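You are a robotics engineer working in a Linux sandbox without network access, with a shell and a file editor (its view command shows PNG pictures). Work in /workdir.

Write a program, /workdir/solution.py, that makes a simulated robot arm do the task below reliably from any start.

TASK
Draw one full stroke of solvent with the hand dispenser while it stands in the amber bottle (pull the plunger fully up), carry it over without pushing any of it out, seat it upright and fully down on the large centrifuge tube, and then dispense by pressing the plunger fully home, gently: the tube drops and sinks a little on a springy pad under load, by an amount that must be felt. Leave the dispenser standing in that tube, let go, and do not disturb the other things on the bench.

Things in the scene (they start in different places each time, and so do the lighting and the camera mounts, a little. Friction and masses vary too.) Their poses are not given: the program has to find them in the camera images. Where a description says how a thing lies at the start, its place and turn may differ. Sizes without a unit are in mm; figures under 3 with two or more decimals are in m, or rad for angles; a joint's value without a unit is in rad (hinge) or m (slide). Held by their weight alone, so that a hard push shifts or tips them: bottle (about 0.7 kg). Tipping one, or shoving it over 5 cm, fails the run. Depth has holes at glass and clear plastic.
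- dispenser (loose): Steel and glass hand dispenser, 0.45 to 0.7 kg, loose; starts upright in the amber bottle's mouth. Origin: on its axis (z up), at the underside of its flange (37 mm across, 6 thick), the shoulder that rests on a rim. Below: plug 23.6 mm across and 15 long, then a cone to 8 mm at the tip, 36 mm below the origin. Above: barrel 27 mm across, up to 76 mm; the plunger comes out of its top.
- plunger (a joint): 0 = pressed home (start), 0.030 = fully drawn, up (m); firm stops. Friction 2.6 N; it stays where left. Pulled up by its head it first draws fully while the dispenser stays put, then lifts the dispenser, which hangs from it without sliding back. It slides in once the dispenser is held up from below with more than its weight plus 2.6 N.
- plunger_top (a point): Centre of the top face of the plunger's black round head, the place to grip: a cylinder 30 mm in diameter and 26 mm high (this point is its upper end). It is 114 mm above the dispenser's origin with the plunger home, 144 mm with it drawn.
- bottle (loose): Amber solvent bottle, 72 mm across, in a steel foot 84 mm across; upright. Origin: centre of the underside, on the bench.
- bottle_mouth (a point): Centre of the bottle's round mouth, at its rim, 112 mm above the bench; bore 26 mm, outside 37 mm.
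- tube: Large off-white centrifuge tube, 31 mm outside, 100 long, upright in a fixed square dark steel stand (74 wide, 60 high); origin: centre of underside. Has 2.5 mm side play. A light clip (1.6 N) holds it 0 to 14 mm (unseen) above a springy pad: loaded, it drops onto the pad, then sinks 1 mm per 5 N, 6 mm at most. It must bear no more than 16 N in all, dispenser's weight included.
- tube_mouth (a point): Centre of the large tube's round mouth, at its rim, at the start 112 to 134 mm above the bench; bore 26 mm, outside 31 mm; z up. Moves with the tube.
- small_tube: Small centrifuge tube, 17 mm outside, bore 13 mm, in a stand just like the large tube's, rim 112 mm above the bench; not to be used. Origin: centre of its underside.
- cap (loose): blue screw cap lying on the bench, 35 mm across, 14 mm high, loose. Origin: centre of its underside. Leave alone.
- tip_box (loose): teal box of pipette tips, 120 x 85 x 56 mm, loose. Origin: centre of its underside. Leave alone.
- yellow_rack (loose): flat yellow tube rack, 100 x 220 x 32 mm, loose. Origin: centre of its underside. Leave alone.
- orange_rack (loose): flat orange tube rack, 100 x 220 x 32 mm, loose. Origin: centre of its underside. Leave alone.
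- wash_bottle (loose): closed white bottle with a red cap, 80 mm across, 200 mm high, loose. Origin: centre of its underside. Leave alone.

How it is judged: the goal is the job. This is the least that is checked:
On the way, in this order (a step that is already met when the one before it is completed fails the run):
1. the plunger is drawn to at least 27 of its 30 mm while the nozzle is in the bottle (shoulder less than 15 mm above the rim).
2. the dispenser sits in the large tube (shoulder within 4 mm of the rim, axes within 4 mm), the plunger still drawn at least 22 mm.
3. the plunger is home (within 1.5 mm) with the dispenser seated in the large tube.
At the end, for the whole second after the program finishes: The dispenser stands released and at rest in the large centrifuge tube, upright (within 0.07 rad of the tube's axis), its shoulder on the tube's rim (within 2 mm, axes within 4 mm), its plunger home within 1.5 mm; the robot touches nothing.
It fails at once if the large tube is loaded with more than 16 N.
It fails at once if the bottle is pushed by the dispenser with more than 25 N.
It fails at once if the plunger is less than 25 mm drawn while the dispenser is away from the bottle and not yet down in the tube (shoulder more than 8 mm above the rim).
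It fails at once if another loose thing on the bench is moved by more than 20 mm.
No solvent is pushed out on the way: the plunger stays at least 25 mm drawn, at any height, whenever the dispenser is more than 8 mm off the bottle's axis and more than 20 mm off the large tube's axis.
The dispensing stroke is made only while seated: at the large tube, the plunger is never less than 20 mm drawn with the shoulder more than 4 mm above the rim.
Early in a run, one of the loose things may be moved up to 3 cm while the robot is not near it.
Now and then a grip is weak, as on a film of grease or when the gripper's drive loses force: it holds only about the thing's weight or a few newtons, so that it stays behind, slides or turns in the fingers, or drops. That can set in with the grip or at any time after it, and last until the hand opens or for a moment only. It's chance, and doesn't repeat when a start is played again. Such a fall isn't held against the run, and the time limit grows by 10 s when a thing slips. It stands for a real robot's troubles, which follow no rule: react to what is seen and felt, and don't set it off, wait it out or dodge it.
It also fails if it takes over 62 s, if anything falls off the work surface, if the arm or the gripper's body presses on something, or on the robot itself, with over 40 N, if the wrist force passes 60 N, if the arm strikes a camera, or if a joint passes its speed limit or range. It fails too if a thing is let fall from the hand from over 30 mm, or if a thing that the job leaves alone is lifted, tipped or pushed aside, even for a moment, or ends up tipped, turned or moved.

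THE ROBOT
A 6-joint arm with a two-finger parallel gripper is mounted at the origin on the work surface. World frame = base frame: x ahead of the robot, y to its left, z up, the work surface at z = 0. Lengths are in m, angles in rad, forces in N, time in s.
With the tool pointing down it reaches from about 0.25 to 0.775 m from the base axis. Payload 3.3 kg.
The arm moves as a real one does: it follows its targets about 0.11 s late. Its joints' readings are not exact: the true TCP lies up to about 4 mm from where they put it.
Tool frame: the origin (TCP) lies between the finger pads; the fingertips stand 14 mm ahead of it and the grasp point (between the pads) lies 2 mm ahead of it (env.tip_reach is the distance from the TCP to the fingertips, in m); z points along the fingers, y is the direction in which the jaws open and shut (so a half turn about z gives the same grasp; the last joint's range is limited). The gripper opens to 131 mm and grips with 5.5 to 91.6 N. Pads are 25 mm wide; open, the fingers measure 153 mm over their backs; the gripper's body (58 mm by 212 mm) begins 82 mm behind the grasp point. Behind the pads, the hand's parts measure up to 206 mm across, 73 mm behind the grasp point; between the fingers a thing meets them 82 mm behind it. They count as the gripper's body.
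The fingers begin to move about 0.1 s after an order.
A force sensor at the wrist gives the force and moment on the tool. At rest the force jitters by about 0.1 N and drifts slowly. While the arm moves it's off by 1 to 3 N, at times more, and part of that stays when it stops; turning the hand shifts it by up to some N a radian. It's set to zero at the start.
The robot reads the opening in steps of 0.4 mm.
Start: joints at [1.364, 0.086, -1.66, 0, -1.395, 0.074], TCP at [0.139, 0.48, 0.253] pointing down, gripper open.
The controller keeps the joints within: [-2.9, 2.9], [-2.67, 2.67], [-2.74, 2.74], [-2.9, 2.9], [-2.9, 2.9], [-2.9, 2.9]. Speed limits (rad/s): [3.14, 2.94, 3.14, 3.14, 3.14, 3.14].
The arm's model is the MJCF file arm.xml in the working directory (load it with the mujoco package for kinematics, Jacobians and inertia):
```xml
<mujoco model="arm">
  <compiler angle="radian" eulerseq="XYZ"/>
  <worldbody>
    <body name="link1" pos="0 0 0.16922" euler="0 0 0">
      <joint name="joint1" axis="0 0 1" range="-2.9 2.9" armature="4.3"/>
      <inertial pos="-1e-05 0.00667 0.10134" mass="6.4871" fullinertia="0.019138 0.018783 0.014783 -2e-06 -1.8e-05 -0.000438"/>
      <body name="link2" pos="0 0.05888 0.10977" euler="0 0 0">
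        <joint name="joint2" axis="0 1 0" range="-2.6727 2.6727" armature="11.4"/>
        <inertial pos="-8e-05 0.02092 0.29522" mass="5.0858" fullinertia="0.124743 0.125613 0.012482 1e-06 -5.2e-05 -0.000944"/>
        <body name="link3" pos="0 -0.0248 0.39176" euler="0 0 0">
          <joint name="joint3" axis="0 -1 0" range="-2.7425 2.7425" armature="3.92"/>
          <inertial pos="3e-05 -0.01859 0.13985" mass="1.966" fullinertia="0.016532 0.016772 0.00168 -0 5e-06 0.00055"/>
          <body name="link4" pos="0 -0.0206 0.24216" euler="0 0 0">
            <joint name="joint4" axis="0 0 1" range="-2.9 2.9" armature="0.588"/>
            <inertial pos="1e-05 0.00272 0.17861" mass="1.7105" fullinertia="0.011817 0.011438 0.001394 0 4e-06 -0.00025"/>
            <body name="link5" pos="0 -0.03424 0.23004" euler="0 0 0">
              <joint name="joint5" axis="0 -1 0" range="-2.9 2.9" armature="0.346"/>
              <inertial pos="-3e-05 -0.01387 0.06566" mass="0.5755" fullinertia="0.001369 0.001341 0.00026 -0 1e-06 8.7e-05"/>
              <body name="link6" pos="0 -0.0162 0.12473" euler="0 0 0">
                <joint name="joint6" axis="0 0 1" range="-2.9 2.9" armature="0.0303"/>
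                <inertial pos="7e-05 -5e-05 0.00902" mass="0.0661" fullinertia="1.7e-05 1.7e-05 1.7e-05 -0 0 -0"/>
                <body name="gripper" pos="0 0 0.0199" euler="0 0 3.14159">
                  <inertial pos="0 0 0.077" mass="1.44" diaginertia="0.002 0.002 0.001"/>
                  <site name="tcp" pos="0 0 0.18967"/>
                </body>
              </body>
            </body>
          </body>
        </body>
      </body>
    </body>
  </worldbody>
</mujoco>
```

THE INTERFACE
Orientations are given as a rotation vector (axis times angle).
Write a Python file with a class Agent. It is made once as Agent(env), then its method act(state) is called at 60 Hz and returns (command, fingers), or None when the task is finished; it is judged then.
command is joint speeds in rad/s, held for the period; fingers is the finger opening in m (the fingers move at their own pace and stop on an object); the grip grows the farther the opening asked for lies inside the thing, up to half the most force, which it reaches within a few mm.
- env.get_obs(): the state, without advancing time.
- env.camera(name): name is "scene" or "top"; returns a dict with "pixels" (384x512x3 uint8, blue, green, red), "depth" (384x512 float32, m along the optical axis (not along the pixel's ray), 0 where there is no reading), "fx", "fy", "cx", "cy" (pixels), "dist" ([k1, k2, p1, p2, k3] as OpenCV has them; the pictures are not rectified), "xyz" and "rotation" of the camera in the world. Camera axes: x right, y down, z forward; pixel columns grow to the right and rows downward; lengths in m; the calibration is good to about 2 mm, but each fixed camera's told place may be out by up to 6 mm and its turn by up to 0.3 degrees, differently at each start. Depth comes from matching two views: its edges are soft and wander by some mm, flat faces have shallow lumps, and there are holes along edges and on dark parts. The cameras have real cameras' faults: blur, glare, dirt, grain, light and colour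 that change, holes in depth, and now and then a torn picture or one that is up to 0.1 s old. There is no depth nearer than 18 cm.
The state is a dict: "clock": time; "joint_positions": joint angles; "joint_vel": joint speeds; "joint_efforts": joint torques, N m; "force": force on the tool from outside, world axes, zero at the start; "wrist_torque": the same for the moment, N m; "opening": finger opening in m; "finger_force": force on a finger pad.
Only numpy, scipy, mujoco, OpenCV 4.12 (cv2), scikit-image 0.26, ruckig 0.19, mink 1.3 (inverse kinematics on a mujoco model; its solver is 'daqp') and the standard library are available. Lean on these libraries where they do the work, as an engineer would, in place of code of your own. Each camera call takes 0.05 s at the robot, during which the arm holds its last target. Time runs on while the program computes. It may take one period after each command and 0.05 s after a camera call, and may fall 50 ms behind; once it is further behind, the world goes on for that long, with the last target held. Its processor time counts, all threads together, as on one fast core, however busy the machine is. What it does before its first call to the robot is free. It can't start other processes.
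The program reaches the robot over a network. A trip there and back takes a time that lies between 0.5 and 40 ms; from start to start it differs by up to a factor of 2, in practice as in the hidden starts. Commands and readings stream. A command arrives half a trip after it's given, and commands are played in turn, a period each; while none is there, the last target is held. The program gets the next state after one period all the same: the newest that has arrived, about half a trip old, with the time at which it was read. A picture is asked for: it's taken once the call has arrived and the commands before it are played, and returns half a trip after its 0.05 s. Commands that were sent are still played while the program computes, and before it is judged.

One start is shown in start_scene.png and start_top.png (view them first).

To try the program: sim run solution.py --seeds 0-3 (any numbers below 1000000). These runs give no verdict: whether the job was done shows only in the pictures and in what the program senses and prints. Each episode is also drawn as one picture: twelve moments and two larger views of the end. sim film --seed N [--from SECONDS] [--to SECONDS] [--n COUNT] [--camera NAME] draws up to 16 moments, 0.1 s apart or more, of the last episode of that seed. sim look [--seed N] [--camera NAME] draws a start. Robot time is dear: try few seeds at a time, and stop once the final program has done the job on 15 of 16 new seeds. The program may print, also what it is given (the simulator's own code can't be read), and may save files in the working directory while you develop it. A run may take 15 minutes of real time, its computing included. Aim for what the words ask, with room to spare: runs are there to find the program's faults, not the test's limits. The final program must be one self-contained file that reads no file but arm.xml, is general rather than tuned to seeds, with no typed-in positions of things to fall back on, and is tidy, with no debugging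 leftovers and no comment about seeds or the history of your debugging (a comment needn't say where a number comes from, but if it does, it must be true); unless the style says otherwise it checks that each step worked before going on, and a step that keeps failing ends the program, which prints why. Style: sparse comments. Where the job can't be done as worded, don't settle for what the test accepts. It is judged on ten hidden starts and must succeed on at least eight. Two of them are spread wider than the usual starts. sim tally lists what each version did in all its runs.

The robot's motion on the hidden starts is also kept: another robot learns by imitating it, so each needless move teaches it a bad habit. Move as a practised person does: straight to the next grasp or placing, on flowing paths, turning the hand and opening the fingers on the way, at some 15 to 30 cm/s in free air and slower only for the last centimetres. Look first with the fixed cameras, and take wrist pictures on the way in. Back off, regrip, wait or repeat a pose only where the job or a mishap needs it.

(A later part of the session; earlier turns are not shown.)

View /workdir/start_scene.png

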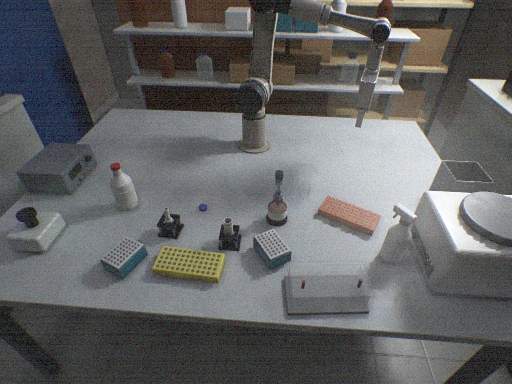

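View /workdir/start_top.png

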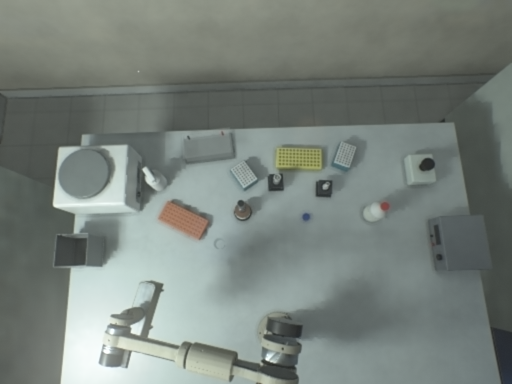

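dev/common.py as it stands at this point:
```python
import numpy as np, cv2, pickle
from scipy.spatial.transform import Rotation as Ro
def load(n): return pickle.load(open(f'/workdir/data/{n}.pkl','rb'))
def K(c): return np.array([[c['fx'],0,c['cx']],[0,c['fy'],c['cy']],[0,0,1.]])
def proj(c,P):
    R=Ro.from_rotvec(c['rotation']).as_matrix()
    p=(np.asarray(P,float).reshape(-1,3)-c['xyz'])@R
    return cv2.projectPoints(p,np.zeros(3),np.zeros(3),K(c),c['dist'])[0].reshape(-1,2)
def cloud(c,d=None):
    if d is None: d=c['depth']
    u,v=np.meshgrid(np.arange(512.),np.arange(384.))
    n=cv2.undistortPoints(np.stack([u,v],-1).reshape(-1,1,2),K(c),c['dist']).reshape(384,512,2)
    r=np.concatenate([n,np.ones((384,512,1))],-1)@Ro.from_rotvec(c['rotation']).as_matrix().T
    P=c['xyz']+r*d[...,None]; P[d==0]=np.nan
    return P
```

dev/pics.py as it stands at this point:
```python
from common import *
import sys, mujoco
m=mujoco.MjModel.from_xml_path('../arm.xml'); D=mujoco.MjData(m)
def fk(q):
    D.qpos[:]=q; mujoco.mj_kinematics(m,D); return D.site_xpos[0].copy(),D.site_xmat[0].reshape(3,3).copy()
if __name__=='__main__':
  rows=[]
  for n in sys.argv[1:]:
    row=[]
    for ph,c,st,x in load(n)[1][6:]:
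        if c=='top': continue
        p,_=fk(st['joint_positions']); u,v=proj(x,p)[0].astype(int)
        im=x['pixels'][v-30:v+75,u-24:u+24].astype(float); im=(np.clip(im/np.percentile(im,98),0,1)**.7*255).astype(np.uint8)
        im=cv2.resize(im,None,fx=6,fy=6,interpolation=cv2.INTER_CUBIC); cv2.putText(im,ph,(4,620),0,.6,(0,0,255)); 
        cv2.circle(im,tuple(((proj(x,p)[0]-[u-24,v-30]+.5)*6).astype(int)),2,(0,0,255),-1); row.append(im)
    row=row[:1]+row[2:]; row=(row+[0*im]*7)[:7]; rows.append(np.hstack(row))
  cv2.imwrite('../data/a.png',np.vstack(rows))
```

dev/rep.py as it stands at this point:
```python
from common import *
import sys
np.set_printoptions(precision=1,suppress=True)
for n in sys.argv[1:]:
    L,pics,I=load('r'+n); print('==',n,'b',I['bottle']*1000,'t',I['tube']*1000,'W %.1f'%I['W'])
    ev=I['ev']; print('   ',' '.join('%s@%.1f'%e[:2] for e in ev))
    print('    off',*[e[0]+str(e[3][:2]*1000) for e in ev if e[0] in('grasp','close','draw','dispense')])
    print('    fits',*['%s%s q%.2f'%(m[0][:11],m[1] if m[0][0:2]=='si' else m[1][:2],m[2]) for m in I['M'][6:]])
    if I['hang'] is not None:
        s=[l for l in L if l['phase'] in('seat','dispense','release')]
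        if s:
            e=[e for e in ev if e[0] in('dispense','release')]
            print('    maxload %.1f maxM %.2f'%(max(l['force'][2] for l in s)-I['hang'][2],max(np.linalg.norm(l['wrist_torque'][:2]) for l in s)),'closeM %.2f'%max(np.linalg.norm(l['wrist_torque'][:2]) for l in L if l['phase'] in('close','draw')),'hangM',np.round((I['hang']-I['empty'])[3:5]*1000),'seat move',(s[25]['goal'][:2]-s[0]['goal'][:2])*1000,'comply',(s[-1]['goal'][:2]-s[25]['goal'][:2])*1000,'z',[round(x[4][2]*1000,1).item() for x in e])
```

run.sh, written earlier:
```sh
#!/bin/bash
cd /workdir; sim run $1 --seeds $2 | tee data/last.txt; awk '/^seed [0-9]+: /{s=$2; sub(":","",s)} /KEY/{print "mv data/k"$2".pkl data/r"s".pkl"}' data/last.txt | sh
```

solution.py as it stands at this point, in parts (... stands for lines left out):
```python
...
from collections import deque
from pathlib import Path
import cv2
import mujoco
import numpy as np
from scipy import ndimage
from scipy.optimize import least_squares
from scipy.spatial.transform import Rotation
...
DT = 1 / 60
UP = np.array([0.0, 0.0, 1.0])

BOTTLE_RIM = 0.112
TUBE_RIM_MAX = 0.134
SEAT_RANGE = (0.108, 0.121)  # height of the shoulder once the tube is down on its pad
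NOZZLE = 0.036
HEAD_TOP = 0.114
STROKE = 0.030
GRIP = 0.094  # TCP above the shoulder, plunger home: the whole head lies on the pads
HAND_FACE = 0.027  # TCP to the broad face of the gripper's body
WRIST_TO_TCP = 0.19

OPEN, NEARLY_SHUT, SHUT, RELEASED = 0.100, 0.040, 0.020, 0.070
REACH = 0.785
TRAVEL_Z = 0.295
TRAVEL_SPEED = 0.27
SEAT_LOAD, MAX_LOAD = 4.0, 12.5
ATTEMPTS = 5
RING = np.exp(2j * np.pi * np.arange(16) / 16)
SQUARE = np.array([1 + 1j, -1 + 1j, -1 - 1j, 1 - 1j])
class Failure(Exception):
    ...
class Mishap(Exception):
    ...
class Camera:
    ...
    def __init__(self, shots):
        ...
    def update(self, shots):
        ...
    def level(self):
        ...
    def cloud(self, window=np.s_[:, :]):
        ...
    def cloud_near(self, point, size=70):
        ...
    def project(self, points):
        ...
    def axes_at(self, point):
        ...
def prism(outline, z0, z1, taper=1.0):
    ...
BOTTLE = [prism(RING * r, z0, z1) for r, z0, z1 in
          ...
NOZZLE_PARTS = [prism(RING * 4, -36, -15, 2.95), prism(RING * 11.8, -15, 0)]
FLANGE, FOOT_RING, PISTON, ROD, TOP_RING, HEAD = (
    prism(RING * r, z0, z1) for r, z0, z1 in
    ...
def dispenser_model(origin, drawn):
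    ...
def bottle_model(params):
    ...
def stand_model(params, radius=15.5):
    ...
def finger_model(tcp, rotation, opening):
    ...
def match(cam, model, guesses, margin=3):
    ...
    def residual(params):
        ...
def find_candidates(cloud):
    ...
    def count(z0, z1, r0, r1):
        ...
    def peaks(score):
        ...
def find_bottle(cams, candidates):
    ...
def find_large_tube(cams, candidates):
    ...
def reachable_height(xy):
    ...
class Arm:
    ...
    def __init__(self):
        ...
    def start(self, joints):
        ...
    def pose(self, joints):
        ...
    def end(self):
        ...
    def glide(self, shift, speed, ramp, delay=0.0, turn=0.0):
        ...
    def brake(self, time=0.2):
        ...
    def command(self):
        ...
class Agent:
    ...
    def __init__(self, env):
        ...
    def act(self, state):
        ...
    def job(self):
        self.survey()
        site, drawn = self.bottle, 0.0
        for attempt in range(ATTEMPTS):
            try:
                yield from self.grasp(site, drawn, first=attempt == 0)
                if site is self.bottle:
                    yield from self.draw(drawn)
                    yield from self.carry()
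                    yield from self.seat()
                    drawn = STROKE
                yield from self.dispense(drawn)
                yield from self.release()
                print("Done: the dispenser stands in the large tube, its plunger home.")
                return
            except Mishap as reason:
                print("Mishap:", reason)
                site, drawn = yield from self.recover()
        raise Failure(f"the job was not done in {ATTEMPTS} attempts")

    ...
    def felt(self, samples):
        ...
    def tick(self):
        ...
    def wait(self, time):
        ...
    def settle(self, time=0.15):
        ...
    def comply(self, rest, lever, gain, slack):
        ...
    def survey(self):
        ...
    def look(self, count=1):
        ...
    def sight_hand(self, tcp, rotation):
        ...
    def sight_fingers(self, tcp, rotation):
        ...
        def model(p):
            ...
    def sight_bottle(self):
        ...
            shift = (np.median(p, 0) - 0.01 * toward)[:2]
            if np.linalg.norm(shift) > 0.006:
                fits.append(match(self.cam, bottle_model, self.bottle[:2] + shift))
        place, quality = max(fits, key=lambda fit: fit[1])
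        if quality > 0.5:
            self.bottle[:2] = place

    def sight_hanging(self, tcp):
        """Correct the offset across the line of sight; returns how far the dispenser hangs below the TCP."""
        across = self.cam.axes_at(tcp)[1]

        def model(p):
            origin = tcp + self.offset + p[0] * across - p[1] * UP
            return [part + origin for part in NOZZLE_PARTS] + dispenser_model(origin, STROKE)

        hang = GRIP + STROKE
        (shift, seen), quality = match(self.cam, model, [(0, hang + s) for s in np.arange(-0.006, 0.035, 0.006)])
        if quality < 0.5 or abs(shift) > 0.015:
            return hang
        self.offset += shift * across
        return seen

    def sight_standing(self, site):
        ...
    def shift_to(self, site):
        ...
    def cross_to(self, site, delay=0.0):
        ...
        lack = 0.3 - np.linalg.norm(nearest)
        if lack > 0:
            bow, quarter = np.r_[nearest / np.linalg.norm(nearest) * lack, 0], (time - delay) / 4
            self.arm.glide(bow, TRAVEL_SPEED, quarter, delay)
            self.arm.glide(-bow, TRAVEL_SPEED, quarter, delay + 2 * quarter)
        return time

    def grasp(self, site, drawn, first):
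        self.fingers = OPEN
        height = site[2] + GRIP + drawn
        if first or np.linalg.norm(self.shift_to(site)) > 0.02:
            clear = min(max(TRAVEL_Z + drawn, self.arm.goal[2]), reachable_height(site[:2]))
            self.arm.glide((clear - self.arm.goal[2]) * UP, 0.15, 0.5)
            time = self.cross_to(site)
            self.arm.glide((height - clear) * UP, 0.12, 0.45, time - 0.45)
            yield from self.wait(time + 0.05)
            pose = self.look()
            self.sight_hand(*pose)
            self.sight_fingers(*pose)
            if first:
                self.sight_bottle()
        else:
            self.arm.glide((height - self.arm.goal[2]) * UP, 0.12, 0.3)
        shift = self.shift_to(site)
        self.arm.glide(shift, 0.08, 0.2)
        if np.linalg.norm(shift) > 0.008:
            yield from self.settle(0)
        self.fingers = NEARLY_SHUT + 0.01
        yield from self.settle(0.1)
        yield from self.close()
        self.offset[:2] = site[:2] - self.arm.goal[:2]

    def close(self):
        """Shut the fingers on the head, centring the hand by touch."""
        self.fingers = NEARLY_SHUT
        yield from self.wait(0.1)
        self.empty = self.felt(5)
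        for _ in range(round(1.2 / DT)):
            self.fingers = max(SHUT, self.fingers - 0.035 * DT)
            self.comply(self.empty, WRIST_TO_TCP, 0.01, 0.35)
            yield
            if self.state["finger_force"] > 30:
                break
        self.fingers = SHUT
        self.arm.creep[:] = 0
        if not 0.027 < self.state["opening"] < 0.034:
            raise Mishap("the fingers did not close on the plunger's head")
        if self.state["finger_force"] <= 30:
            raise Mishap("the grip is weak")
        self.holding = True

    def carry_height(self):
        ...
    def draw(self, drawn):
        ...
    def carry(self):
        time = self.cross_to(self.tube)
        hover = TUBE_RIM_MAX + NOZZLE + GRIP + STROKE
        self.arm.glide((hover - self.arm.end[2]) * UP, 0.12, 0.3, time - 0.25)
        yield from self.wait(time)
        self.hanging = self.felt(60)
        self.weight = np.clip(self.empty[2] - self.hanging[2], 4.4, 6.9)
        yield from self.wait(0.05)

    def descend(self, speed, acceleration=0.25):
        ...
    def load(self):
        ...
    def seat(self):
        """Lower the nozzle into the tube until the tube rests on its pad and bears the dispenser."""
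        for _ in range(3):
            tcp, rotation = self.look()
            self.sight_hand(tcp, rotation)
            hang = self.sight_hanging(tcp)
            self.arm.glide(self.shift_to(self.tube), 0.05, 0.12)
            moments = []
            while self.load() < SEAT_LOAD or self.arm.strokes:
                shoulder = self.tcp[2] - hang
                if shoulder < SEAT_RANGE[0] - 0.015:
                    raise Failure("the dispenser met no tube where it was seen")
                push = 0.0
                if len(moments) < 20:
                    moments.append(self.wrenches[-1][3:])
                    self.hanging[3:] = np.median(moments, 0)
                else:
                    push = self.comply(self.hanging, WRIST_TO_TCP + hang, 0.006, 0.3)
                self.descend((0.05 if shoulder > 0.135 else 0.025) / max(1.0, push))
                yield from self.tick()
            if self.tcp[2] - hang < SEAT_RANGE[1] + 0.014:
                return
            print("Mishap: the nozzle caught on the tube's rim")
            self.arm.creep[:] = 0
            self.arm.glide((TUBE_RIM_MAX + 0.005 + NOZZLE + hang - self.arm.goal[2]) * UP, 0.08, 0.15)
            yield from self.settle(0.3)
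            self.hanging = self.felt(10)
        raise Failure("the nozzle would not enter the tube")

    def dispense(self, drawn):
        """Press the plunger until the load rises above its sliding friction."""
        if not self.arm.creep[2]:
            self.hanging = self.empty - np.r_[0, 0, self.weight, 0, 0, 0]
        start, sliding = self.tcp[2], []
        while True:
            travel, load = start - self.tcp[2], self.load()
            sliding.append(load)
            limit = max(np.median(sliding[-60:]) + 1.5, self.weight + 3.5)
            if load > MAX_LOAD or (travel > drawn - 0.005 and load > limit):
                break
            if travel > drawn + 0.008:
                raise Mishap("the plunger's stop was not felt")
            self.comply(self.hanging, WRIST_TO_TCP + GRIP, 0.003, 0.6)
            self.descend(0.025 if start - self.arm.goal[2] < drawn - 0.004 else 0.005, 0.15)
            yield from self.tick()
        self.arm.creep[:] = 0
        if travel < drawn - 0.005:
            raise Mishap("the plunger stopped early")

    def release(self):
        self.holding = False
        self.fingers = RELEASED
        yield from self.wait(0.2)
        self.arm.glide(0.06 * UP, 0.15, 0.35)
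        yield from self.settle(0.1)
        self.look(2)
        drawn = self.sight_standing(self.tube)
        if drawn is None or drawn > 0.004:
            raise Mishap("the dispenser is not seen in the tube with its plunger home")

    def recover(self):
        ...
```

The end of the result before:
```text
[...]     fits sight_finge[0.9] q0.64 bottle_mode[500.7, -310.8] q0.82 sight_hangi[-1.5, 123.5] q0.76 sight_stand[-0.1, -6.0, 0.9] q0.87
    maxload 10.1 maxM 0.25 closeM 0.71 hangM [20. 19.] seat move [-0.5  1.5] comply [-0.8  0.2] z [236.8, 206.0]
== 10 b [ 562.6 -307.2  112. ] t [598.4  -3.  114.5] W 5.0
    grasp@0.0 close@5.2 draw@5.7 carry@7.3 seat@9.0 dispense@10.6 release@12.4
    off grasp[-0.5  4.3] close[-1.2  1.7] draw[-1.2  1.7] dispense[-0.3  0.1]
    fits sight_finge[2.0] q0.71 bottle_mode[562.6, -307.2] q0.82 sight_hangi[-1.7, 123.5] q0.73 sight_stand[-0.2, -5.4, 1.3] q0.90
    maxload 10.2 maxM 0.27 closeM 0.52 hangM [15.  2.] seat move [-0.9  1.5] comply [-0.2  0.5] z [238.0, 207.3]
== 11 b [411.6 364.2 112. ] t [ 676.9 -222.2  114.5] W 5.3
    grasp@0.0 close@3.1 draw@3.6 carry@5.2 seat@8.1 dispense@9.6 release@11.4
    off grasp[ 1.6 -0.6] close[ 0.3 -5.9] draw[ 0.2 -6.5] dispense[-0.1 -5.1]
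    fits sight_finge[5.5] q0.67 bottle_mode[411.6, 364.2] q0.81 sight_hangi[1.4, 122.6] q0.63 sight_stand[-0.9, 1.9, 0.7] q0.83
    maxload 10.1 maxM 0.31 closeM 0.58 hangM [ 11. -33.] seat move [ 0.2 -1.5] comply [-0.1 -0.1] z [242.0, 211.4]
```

```bash
cd /workdir/dev; cat > fin.py <<'E'
from common import *
import sys; sys.path.insert(0,'/workdir'); import solution as S
out=[]
for n in sys.argv[1:]:
    L,pics,I=load('r'+n); cam=S.Camera([x for ph,c,st,x in pics[:6] if c=='scene'])
    rel=[x for ph,c,st,x in pics if ph=='release']; cam.update(rel[-2:] if rel else [pics[-1][3]])
    u,v=cam.project(I['tube'][None])[0].astype(int); im=cam.image[v-42:v+30,u-16:u+16]; im=(np.clip(im/np.percentile(im,98),0,1)**.7*255).astype(np.uint8)
    im=cv2.resize(im,None,fx=7,fy=7,interpolation=cv2.INTER_CUBIC)
    for q in cam.project(I['tube']+np.outer([0,.114],[0,0,1])): cv2.circle(im,tuple(((q-[u-16,v-42]+.5)*7).astype(int)),2,(0,0,255),-1)
    cv2.putText(im,n,(4,20),0,.7,(0,0,255)); out.append(im)
while len(out)%8: out.append(0*im)
cv2.imwrite('../data/b.png',np.vstack([np.hstack(out[i:i+8]) for i in range(0,len(out),8)]))
E
python fin.py 4 5 6 7 8 9 10 11; python plot.py r6:9:21
```

View /workdir/data/b.png

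View /workdir/data/a.png

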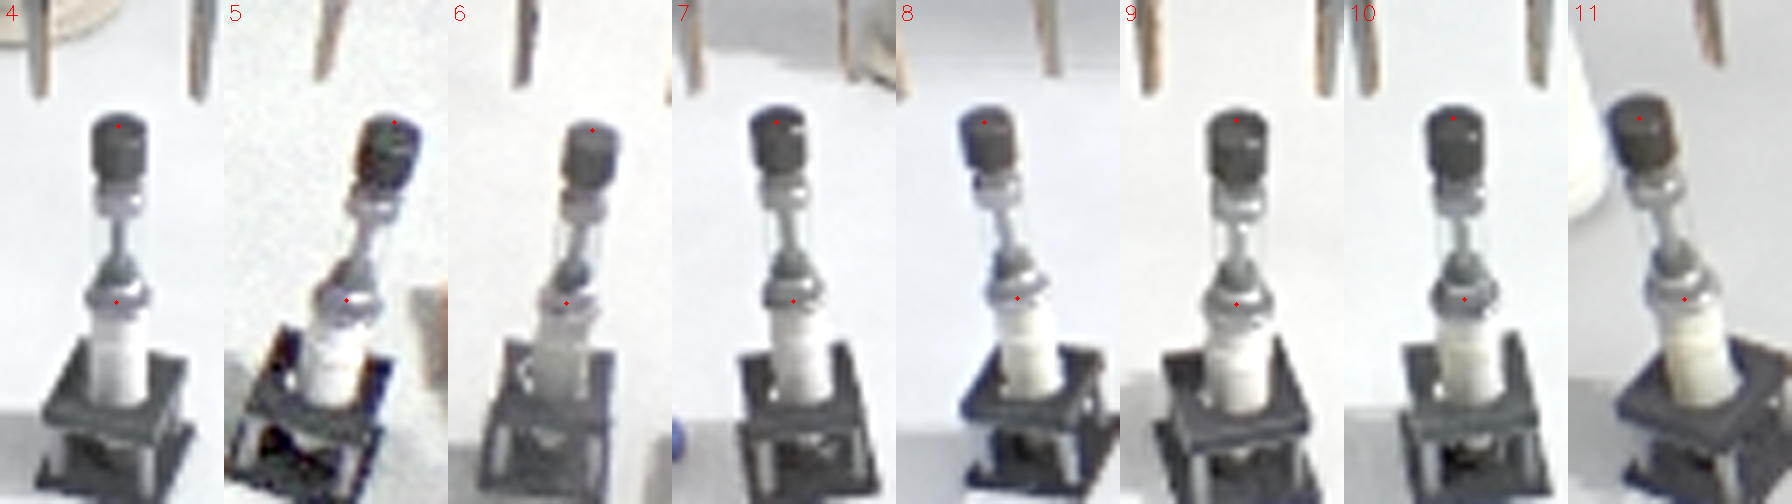

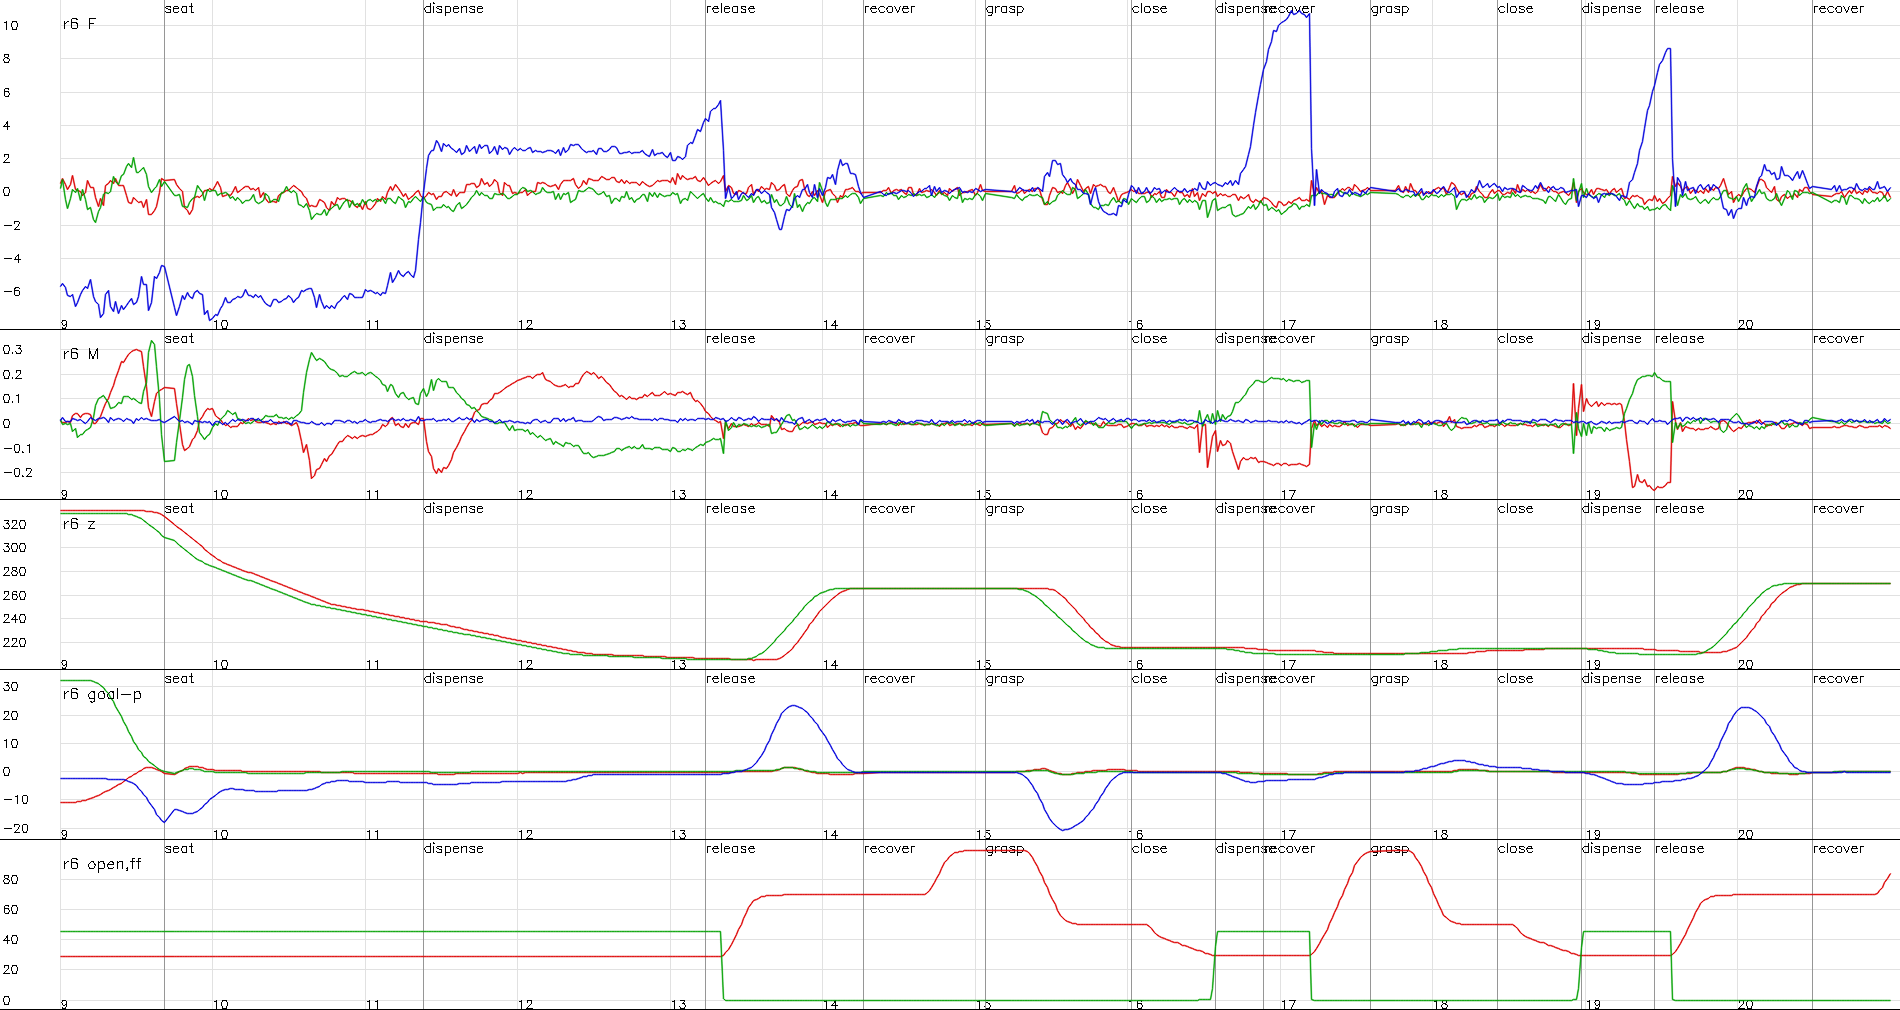

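```bash
cd /workdir/dev; cat > t6.py <<'E'
from pics import *
import sys; sys.path.insert(0,'/workdir'); import solution as S
np.set_printoptions(precision=1,suppress=True)
for n in range(2,12):
    L,pics,I=load(f'r{n}'); cam=S.Camera([x for ph,c,st,x in pics[:6] if c=='scene']); site=I['tube']; tw,ac=cam.axes_at(site)
    cam.update([x for ph,c,st,x in pics if ph=='release'][:2]); o=[]
    e=[e for e in I['ev'] if e[0]=='release'][0]
    for extra in ([S.prism(S.RING*15.5,-45,0)],):
        f,q=S.match(cam,lambda p:[x+site+p[0]*ac+p[1]*S.UP for x in extra]+S.dispenser_model(site+p[0]*ac+p[1]*S.UP,p[2]),[(0,0,d) for d in np.linspace(0,.03,7)])
        o+=[f*1000,round(q,2),round((e[4][2]-S.GRIP-site[2])*1000,1)]
    ph,c,st,x=[p for p in pics if p[0]=='seat'][0]; cam.update([x]); tcp,R=fk(st['joint_positions'])
    off=[e for e in I['ev'] if e[0]=='dispense'][0][3]
    p=cam.cloud_near(tcp)-(tcp+off-.128*S.UP)
    for z0,z1 in((-.03,.02),(.055,.08),(.115,.14)):
        m=(abs(p@ac)<.012)&(p[:,2]>z0)&(p[:,2]<z1)&(abs(p@tw)<.04); o+=[int(m.sum()),np.percentile(p[m]@tw*1000,[50,75])]
    print(n,*o)
E
python t6.py
```

```text
2 [-1.  -0.9  1.1] 0.62 2.2 57 [7.  9.6] 34 [5.8 7.9] 38 [13.8 15.7]
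3 [-1.1 -0.2 -1.3] 0.62 1.2 48 [ 8.4 12.7] 36 [ 5.6 10.2] 41 [11.3 13. ]
4 [-0.3 -5.3  2.8] 0.6 -0.6 47 [ 9.3 11.6] 27 [ 8.1 11.7] 32 [ 8.8 11.4]
5 [-0.2 -5.6 -1.7] 0.62 -3.2 53 [14.7 17.2] 32 [ 9.9 14.7] 37 [14.1 16.6]
6 [ -1.4 -13.4   8.4] 0.75 -1.9 46 [13.5 18. ] 24 [11.3 15.5] 37 [14.2 15.4]
7 [-0.3 -4.2  4. ] 0.5 2.2 49 [ 9.6 11.4] 26 [ 8.4 11.9] 41 [11.2 13.4]
8 [-0.6 -0.2  0.3] 0.5 2.2 43 [7.5 9.4] 19 [ 6.5 11.7] 37 [11.2 13.4]
9 [ 0.  -5.8  0.7] 0.61 -2.5 56 [13.4 15.8] 23 [10.5 14.7] 38 [12.  13.9]
10 [-0.6 -8.2  4. ] 0.65 -1.2 52 [12.8 16.1] 21 [10.6 13.5] 35 [12.5 14.8]
11 [-0.8  2.   0.7] 0.59 2.9 53 [ 8.8 10.4] 38 [4.1 9.2] 36 [12.2 13.8]
```

```bash
cd /workdir; python - <<'E'
s=open('solution.py').read()
def rep(a,b):
    global s
    assert s.count(a)==1,a
    s=s.replace(a,b)
def block(a,b,new):
    global s
    i,j=s.index(a),s.index(b); s=s[:i]+new+s[j:]
rep("WRIST_TO_TCP = 0.19\n","SKIN = 0.0115  # the dispenser's axis to its near side, as depth shows it\nWRIST_TO_TCP = 0.19\n")
rep("""                if site is self.bottle:
                    yield from self.draw(drawn)
                    yield from self.carry()
                    yield from self.seat()
                    drawn = STROKE
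                yield from self.dispense(drawn)
""","""                if site is self.bottle:
                    yield from self.draw(drawn)
                    yield from self.carry()
                    yield from self.seat()
                    yield from self.dispense(STROKE, doubt=0.004)
                else:
                    self.hanging = self.empty - np.r_[self.weight * UP, 0, 0, 0]
                    yield from self.dispense(drawn, doubt=0.015)
""")
block("    def sight_hanging(","    # Steps",'''    def sight_lean(self, origin, z0, z1):
        """How far a stretch of the dispenser lies off along the line of sight, beyond depth's noise, or None."""
        toward, across = self.cam.axes_at(origin)
        p = self.cam.cloud_near(origin + z0 * UP) - origin
        out = p @ toward - SKIN
        out = out[(abs(p @ across) < 0.012) & (abs(out) < 0.035) & (p[:, 2] > z0) & (p[:, 2] < z1)]
        if len(out) < 15:
            return None
        return toward * (np.median(out) - np.clip(np.median(out), -0.002, 0.002))

    def sight_hanging(self, tcp):
        """Correct the offset so that it holds for the nozzle; returns how far the shoulder hangs below the TCP."""
        across = self.cam.axes_at(tcp)[1]

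        def model(p):
            origin = tcp + self.offset + p[0] * across - p[1] * UP
            return [part + origin for part in NOZZLE_PARTS] + dispenser_model(origin, STROKE)

        hang = GRIP + STROKE
        (shift, seen), quality = match(self.cam, model, [(0, hang + s) for s in np.arange(-0.006, 0.035, 0.006)])
        if quality < 0.45 or abs(shift) > 0.015:
            return hang
        self.offset += shift * across
        lean = self.sight_lean(tcp + self.offset - seen * UP, -0.015, 0.022)
        if lean is not None:
            self.offset += lean
        return seen

    def sight_standing(self, site):
        """The level shift of the head and the plunger's draw, for a dispenser standing at the site, or None."""
        across = self.cam.axes_at(site)[1]
        guesses = [(s, d) for s in (-0.006, 0, 0.006) for d in np.arange(-0.005, 0.036, 0.01)]
        (shift, drawn), quality = match(self.cam, lambda p: dispenser_model(site + p[0] * across, p[1]), guesses)
        lean = self.sight_lean(site + shift * across, 0.055, HEAD_TOP + max(drawn, 0))
        if quality < 0.5 or lean is None:
            return None
        return shift * across + lean, float(np.clip(drawn, 0, STROKE))

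''')
block("    def grasp(","    def close(",'''    def sight_grasp(self, site):
        pose = self.look()
        self.sight_hand(*pose)
        self.sight_fingers(*pose)
        if site is self.bottle:
            self.sight_bottle()

    def grasp(self, site, drawn, first):
        self.fingers = OPEN
        height = site[2] + GRIP + drawn
        if first or np.linalg.norm(self.shift_to(site)) > 0.02:
            clear = min(max(TRAVEL_Z + drawn, self.arm.goal[2]), reachable_height(site[:2]))
            self.arm.glide((clear - self.arm.goal[2]) * UP, 0.15, 0.5)
            time = self.cross_to(site)
            self.arm.glide((height - clear) * UP, 0.12, 0.45, time - 0.45)
            yield from self.wait(time + 0.05)
        else:
            self.arm.glide((height - self.arm.goal[2]) * UP, 0.12, 0.3)
        if first:
            self.sight_grasp(site)
        shift = self.shift_to(site)
        self.arm.glide(shift, 0.08, 0.2)
        if np.linalg.norm(shift) > 0.012:
            yield from self.settle()
            if first:
                self.sight_grasp(site)
                self.arm.glide(self.shift_to(site), 0.08, 0.1)
        self.fingers = NEARLY_SHUT + 0.01
        yield from self.settle(0.1)
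        yield from self.close()
        self.offset[:2] = site[:2] - self.arm.goal[:2]

'''.replace('''    def sight_grasp(self, site):
        pose = self.look()
        self.sight_hand(*pose)
        self.sight_fingers(*pose)
        if site is self.bottle:
            self.sight_bottle()

''','').replace("self.sight_grasp(site)","self.sight_grasp()"))
rep("    def sight_lean(",'''    def sight_grasp(self):
        pose = self.look()
        self.sight_hand(*pose)
        self.sight_fingers(*pose)
        self.sight_bottle()

    def sight_lean(''')
rep("""        hover = TUBE_RIM_MAX + NOZZLE + GRIP + STROKE
        self.arm.glide((hover - self.arm.end[2]) * UP, 0.12, 0.3, time - 0.25)
""","""        drop = HOVER + GRIP + STROKE - self.arm.end[2]
        # From high up, the nozzle comes down only once it is past what it had to clear.
        time = max(time, self.arm.glide(drop * UP, 0.12, 0.3, time - 0.25) - 0.25)
""".replace("        # From high up, the nozzle comes down only once it is past what it had to clear.\n",""))
rep("HEAD_TOP = 0.114","HOVER = TUBE_RIM_MAX + NOZZLE + 0.004  # shoulder height with the nozzle just over the tube\nHEAD_TOP = 0.114")
rep("""            self.arm.glide(self.shift_to(self.tube), 0.05, 0.12)
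            moments = []
""","""            shift, slid = self.shift_to(self.tube), hang - GRIP - STROKE
            if np.linalg.norm(shift) > 0.007 or slid > 0.008:
                self.arm.glide(shift + (HOVER + hang - self.arm.end[2]) * UP, 0.1, 0.15)
                yield from self.settle()
            else:
                self.arm.glide(shift, 0.05, 0.12)
            moments = []
""")
rep("""            if self.tcp[2] - hang < SEAT_RANGE[1] + 0.014:
                return
""","""            if self.tcp[2] - hang < SEAT_RANGE[1] + 0.014:
                self.tube[2] = np.clip(self.tcp[2] - hang - 0.002, *SEAT_RANGE)
                return
""")
rep("(TUBE_RIM_MAX + 0.005 + NOZZLE + hang - self.arm.goal[2])","(HOVER + hang - self.arm.goal[2])")
block("    def dispense(","    def release(",'''    def dispense(self, drawn, doubt):
        """Press until the load rises above the plunger's friction, slowly wherever its stop may come."""
        start, loads = self.tcp[2], []
        while True:
            left = drawn - (start - self.tcp[2])
            loads.append(self.load())
            limit = max(np.median(loads[-60:]) + 1.5, self.weight + 4.0)
            if loads[-1] > MAX_LOAD or (left < doubt and loads[-1] > limit):
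                break
            if left < -doubt - 0.004:
                raise Mishap("the plunger's stop was not felt")
            self.comply(self.hanging, WRIST_TO_TCP + GRIP, 0.003, 0.6)
            self.descend(0.025 if drawn - (start - self.arm.goal[2]) > doubt else 0.005, 0.15)
            yield from self.tick()
        self.arm.creep[:] = 0
        self.holding = False
        self.fingers = RELEASED
        if left > doubt:
            raise Mishap("the plunger stopped early")

''')
s=s[:s.index("    def release(")]+'''    def withdraw(self):
        yield from self.wait(0.2)
        if self.state["opening"] < 0.033:
            yield from self.wait(0.5)
            if self.state["opening"] < 0.033:
                raise Failure("the fingers did not open")
        self.arm.glide(0.06 * UP, 0.15, 0.35)
        yield from self.settle(0.1)
        self.look(2)
        seen = self.sight_standing(self.tube)
        if seen is None or seen[1] > 0.007:
            raise Mishap("the dispenser is not seen in the tube with its plunger home")

    def recover(self):
        """Set down what is still held, let go, and see where the dispenser stands."""
        held, self.holding = self.holding, False
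        self.arm.brake()
        yield from self.settle(0)
        if held and np.linalg.norm(self.shift_to(self.bottle)) < 0.015 and self.arm.goal[2] > self.hanging_z:
            self.arm.glide((self.hanging_z - 0.002 - self.arm.goal[2]) * UP, 0.05, 0.25)
            yield from self.settle()
        self.fingers = OPEN
        yield from self.wait(0.3)
        # Any lower, the gripper's body may hide a drawn plunger's head.
        self.arm.glide(max(BOTTLE_RIM + HEAD_TOP - self.arm.goal[2], 0) * UP, 0.12, 0.2)
        yield from self.settle(0.1)
        for _ in range(3):
            self.look(3)
            for site in (self.tube, self.bottle):
                seen = self.sight_standing(site)
                if seen is not None:
                    site += seen[0]
                    return site, seen[1]
        raise Failure("the dispenser stands neither in the bottle nor in the tube")
'''
rep("yield from self.release()","yield from self.withdraw()")
open('solution.py','w').write(s)
E
sed -i 's/release/withdraw/g' dev/wrap.py dev/rep.py dev/fin.py
cd dev; cat > t7.py <<'E'
from pics import *
import sys,time; sys.path.insert(0,'/workdir'); import solution as S
np.set_printoptions(precision=1,suppress=True)
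f=lambda r: None if r is None else (r[0][:2]*1000,round(r[1]*1000,1))
for n in range(2,12):
    L,pics,I=load(f'r{n}'); a=S.Agent(None); a.cam=S.Camera([x for ph,c,st,x in pics[:6] if c=='scene'])
    o=[f(a.sight_standing(I['bottle'])),f(a.sight_standing(I['tube']))]
    a.cam.update([x for ph,c,st,x in pics if ph=='release'][:2]); e=[e for e in I['ev'] if e[0]=='dispense'][0]
    t=I['tube'].copy(); t[2]=e[4][2]-.126; t0=time.time()
    print(n,*o,'|',f(a.sight_standing(I['bottle'])),f(a.sight_standing(t)),round(time.time()-t0,3))
E
OMP_NUM_THREADS=1 python t7.py
cat > fault.py <<'E'

_B=Agent
class Agent(_B):
    """dev only: injects one fault, chosen by the seed's camera pose"""
    t0=None; n=0
    def survey(s):
        super().survey()
        s.kind=FAULTS[round(float(s.pics[0][3]['xyz'][0]),2)] if isinstance(FAULTS,dict) else FAULTS
        print('FAULT',s.kind)
        if s.kind=='moved':
            d=np.array([-.012,.028,0]); s.bottle+=d; s.tall_things=s.tall_things[np.linalg.norm(s.tall_things[:,:2]-s.bottle[:2],axis=1)>.08]
    def act(s,st):
        if s.t0 is not None and s.kind in('press','carry'): st=dict(st,finger_force=45.)
        r=super().act(st)
        if r is None: return r
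        k=s.kind; z=s.tcp[2]
        if s.t0 is None and ((k=='draw' and s.phase=='draw' and z>.238) or (k=='press' and s.phase=='dispense' and z<.228) or (k=='seat' and s.phase=='seat' and z<.262) or (k=='carry' and s.phase=='carry' and st['clock']>s.ev[-1][1]+.8)): s.t0=st['clock']
        if s.t0 is not None and s.n>=0:
            s.n+=1
            if s.fingers>.05 or (k=='carry' and s.n>NT): s.n=-1
            else: return r[0],.0315
        return r
E
cat > gof.sh <<'E'
#!/bin/bash
cd /workdir; (cat solution.py dev/wrap.py; echo "FAULTS='$2'; NT=${3:-4}"; cat dev/fault.py) > logged.py; dev/run.sh logged.py $1 | grep -v -e KEY -e 'drawn, pic' -e printed:; rm logged.py; cd dev; python rep.py $1
E
chmod +x gof.sh; ./gof.sh 6 press; ./gof.sh 12 moved; ./gof.sh 13 draw; ./gof.sh 14 carry 5; ./gof.sh 15 seat
```

```text
2 (array([-2.2,  0.2]), 0.0) None | None (array([-0.6, -0.8]), 0.0) 0.042
3 (array([-0.2, -0.2]), 0.0) None | None (array([-0. , -1.1]), 0.0) 0.037
4 (array([-1.4,  0.3]), 0.0) None | None (array([-0.,  0.]), 0.0) 0.043
5 (array([-2.8, -1.8]), 0.0) None | None (array([-0.1, -0.2]), 0.0) 0.037
6 (array([ 0., -0.]), 0.0) None | None (array([-0.2, -1.2]), 0.0) 0.038
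7 (array([-0.3, -0.1]), 0.0) None | None (array([-0.1, -0. ]), 0.0) 0.045
8 (array([-0.7,  0. ]), 0.0) None | None (array([-0.9, -0.7]), 0.0) 0.045
9 (array([ 0.1, -0.3]), 0.0) None | None (array([ 0. , -0.1]), 0.0) 0.035
10 (array([ 0., -0.]), 0.0) None | None (array([ 0. , -0.2]), 0.0) 0.044
11 (array([-0., -0.]), 0.0) None | None (array([-1.4, -1.8]), 1.2) 0.03
seed 6: ran (25.1 s, 0.23 s of it while the program computed)
  peaks (forces smoothed over 0.04 s; joint_speed as a share of its limit): {'wrist_N': 7.83, 'joint_speed': 0.26}
    FAULT press
    Mishap: the plunger's stop was not felt
    Mishap: the fingers did not close on the plunger's head
    Mishap: the fingers did not close on the plunger's head
    Mishap: the fingers did not close on the plunger's head
    Mishap: the fingers did not close on the plunger's head
    Stopped: the job was not done in 5 attempts
1 run
== 6 b [ 632.1 -229.   112. ] t [443.5 275.5 111.1] W 6.2
    grasp@0.0 close@5.0 draw@5.6 carry@7.2 seat@9.8 dispense@11.6 recover@14.8 grasp@15.8 close@16.6 recover@16.8 grasp@17.8 close@18.6 recover@18.7 grasp@19.7 close@20.5 recover@20.6 grasp@21.6 close@22.5 recover@22.6
    off grasp[ 0.9 -1.4] close[ 2.4 -3.5] draw[ 2.4 -3.4] dispense[ 1.  -3.4] grasp[ 1.  -3.4] close[ 1.  -3.4] grasp[ 1.  -3.4] close[ 1.  -3.4] grasp[ 1.  -3.4] close[ 1.  -3.4] grasp[ 1.  -3.4] close[ 1.  -3.4]
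    fits sight_finge[2.5] q0.70 bottle_mode[632.1, -229.0] q0.83 sight_hangi[-0.2, 124.8] q0.61 sight_stand[-1.2, 16.3] q0.85 sight_stand[-0.1, 16.2] q0.87 sight_stand[-0.2, 15.7] q0.87 sight_stand[-0.2, 15.0] q0.87 sight_stand[-0.2, 15.0] q0.87
    maxload 9.5 maxM 0.27 closeM 0.65 hangM [13.  9.] seat move [ 1.3 -0. ] comply [-0.5 -0.4] z [237.9]
seed 12: ran (14.72 s, 0.15 s of it while the program computed)
  peaks (forces smoothed over 0.04 s; joint_speed as a share of its limit): {'wrist_N': 5.94, 'joint_speed': 0.24}
    FAULT moved
    Done: the dispenser stands in the large tube, its plunger home.
1 run
== 12 b [ 593.3 -208.2  112. ] t [466.5 -82.  111. ] W 4.8
    grasp@0.0 close@5.1 draw@5.7 carry@7.3 seat@8.6 dispense@10.4 withdraw@12.2
    off grasp[0.6 2.3] close[-3.3  1.1] draw[-3.1  0.6] dispense[-2.1  0.3]
    fits sight_finge[-0.0] q0.64 bottle_mode[564.1, -190.7] q0.31 bottle_mode[593.3, -208.2] q0.83 sight_finge[-0.2] q0.52 bottle_mode[593.3, -208.2] q0.83 sight_hangi[-0.5, 123.0] q0.84 sight_stand[-1.2, -1.0] q0.88
    maxload 10.4 maxM 0.30 closeM 0.23 hangM [ 6. 25.] seat move [-1.   0.3] comply [ 0.3 -1.4] z [236.0, 205.2]
seed 13: ran (18.82 s, 0.24 s of it while the program computed)
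  peaks (forces smoothed over 0.04 s; joint_speed as a share of its limit): {'wrist_N': 8.37, 'joint_speed': 0.32}
    FAULT draw
    Mishap: the grip did not lift the dispenser
    Done: the dispenser stands in the large tube, its plunger home.
1 run
== 13 b [ 688.4 -125.2  112. ] t [426.2  40.5 109.7] W 6.4
    grasp@0.0 close@4.9 draw@5.4 recover@6.5 grasp@8.2 close@9.1 draw@9.7 carry@10.7 seat@12.5 dispense@14.4 withdraw@16.3
    off grasp[-3.7  0. ] close[-5.7 -0.3] draw[-5.3 -1.1] grasp[-5.3 -1.1] close[-5.3 -1.1] draw[-5.4 -1. ] dispense[-4.3 -1.5]
    fits sight_finge[-0.4] q0.62 bottle_mode[690.5, -124.8] q0.82 sight_stand[-11.8, 22.7] q0.65 sight_stand[0.3, 28.0] q0.72 sight_hangi[-0.6, 122.6] q0.80 sight_stand[-0.8, -1.5] q0.81
    maxload 12.2 maxM 0.36 closeM 0.45 hangM [18. 42.] seat move [-1.1  0.5] comply [ 0.2 -0.3] z [234.3, 203.0]
seed 14: ran (10.26 s, 0.17 s of it while the program computed)
  peaks (forces smoothed over 0.04 s; joint_speed as a share of its limit): {'wrist_N': 7.25, 'joint_speed': 0.22}
    FAULT carry
    Mishap: the dispenser slipped out of the fingers
    Stopped: the dispenser stands neither in the bottle nor in the tube
1 run
== 14 b [673.7  85.9 112. ] t [ 426.9 -310.7  114.5] W 5.5
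    grasp@0.0 close@4.3 draw@4.8 carry@6.4 recover@7.4
    off grasp[ 0.8 -3.3] close[-0.4 -2.1] draw[-0.4 -2.8]
    fits sight_finge[-1.2] q0.61 bottle_mode[673.7, 85.9] q0.72 sight_stand[-5.9, -2.2] q0.22 sight_stand[-0.1, 2.6] q0.32 sight_stand[2.7, -3.3] q0.28 sight_stand[-0.2, 2.2] q0.32 sight_stand[-6.2, -3.8] q0.55 sight_stand[0.2, 2.4] q0.43
seed 15: ran (23.03 s, 0.18 s of it while the program computed)
  peaks (forces smoothed over 0.04 s; joint_speed as a share of its limit): {'wrist_N': 7.99, 'joint_speed': 0.48}
    FAULT seat
    Mishap: the plunger's stop was not felt
    Done: the dispenser stands in the large tube, its plunger home.
1 run
== 15 b [541.8 386.  112. ] t [ 617.3 -203.3  121. ] W 6.2
    grasp@0.0 close@3.4 draw@3.9 carry@5.5 seat@8.3 dispense@9.5 recover@12.5 grasp@13.5 close@14.4 dispense@14.9 withdraw@20.5
    off grasp[-1.7  0.5] close[ 0.8 -3.2] draw[ 0.7 -3.4] dispense[-0.9 -5.5] grasp[-0.9 -5.5] close[-0.9 -5.5] dispense[-1.1 -5.7]
    fits sight_finge[-2.7] q0.72 bottle_mode[541.8, 386.0] q0.64 sight_hangi[-4.1, 119.9] q0.70 sight_stand[-0.7, 18.8] q0.52 sight_stand[-1.6, -14.1] q0.61
    maxload 11.5 maxM 0.27 closeM 0.61 hangM [0. 0.] seat move [1.7 2.1] comply [-3.4 -1.9] z [254.5, 234.5, 203.7]
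```

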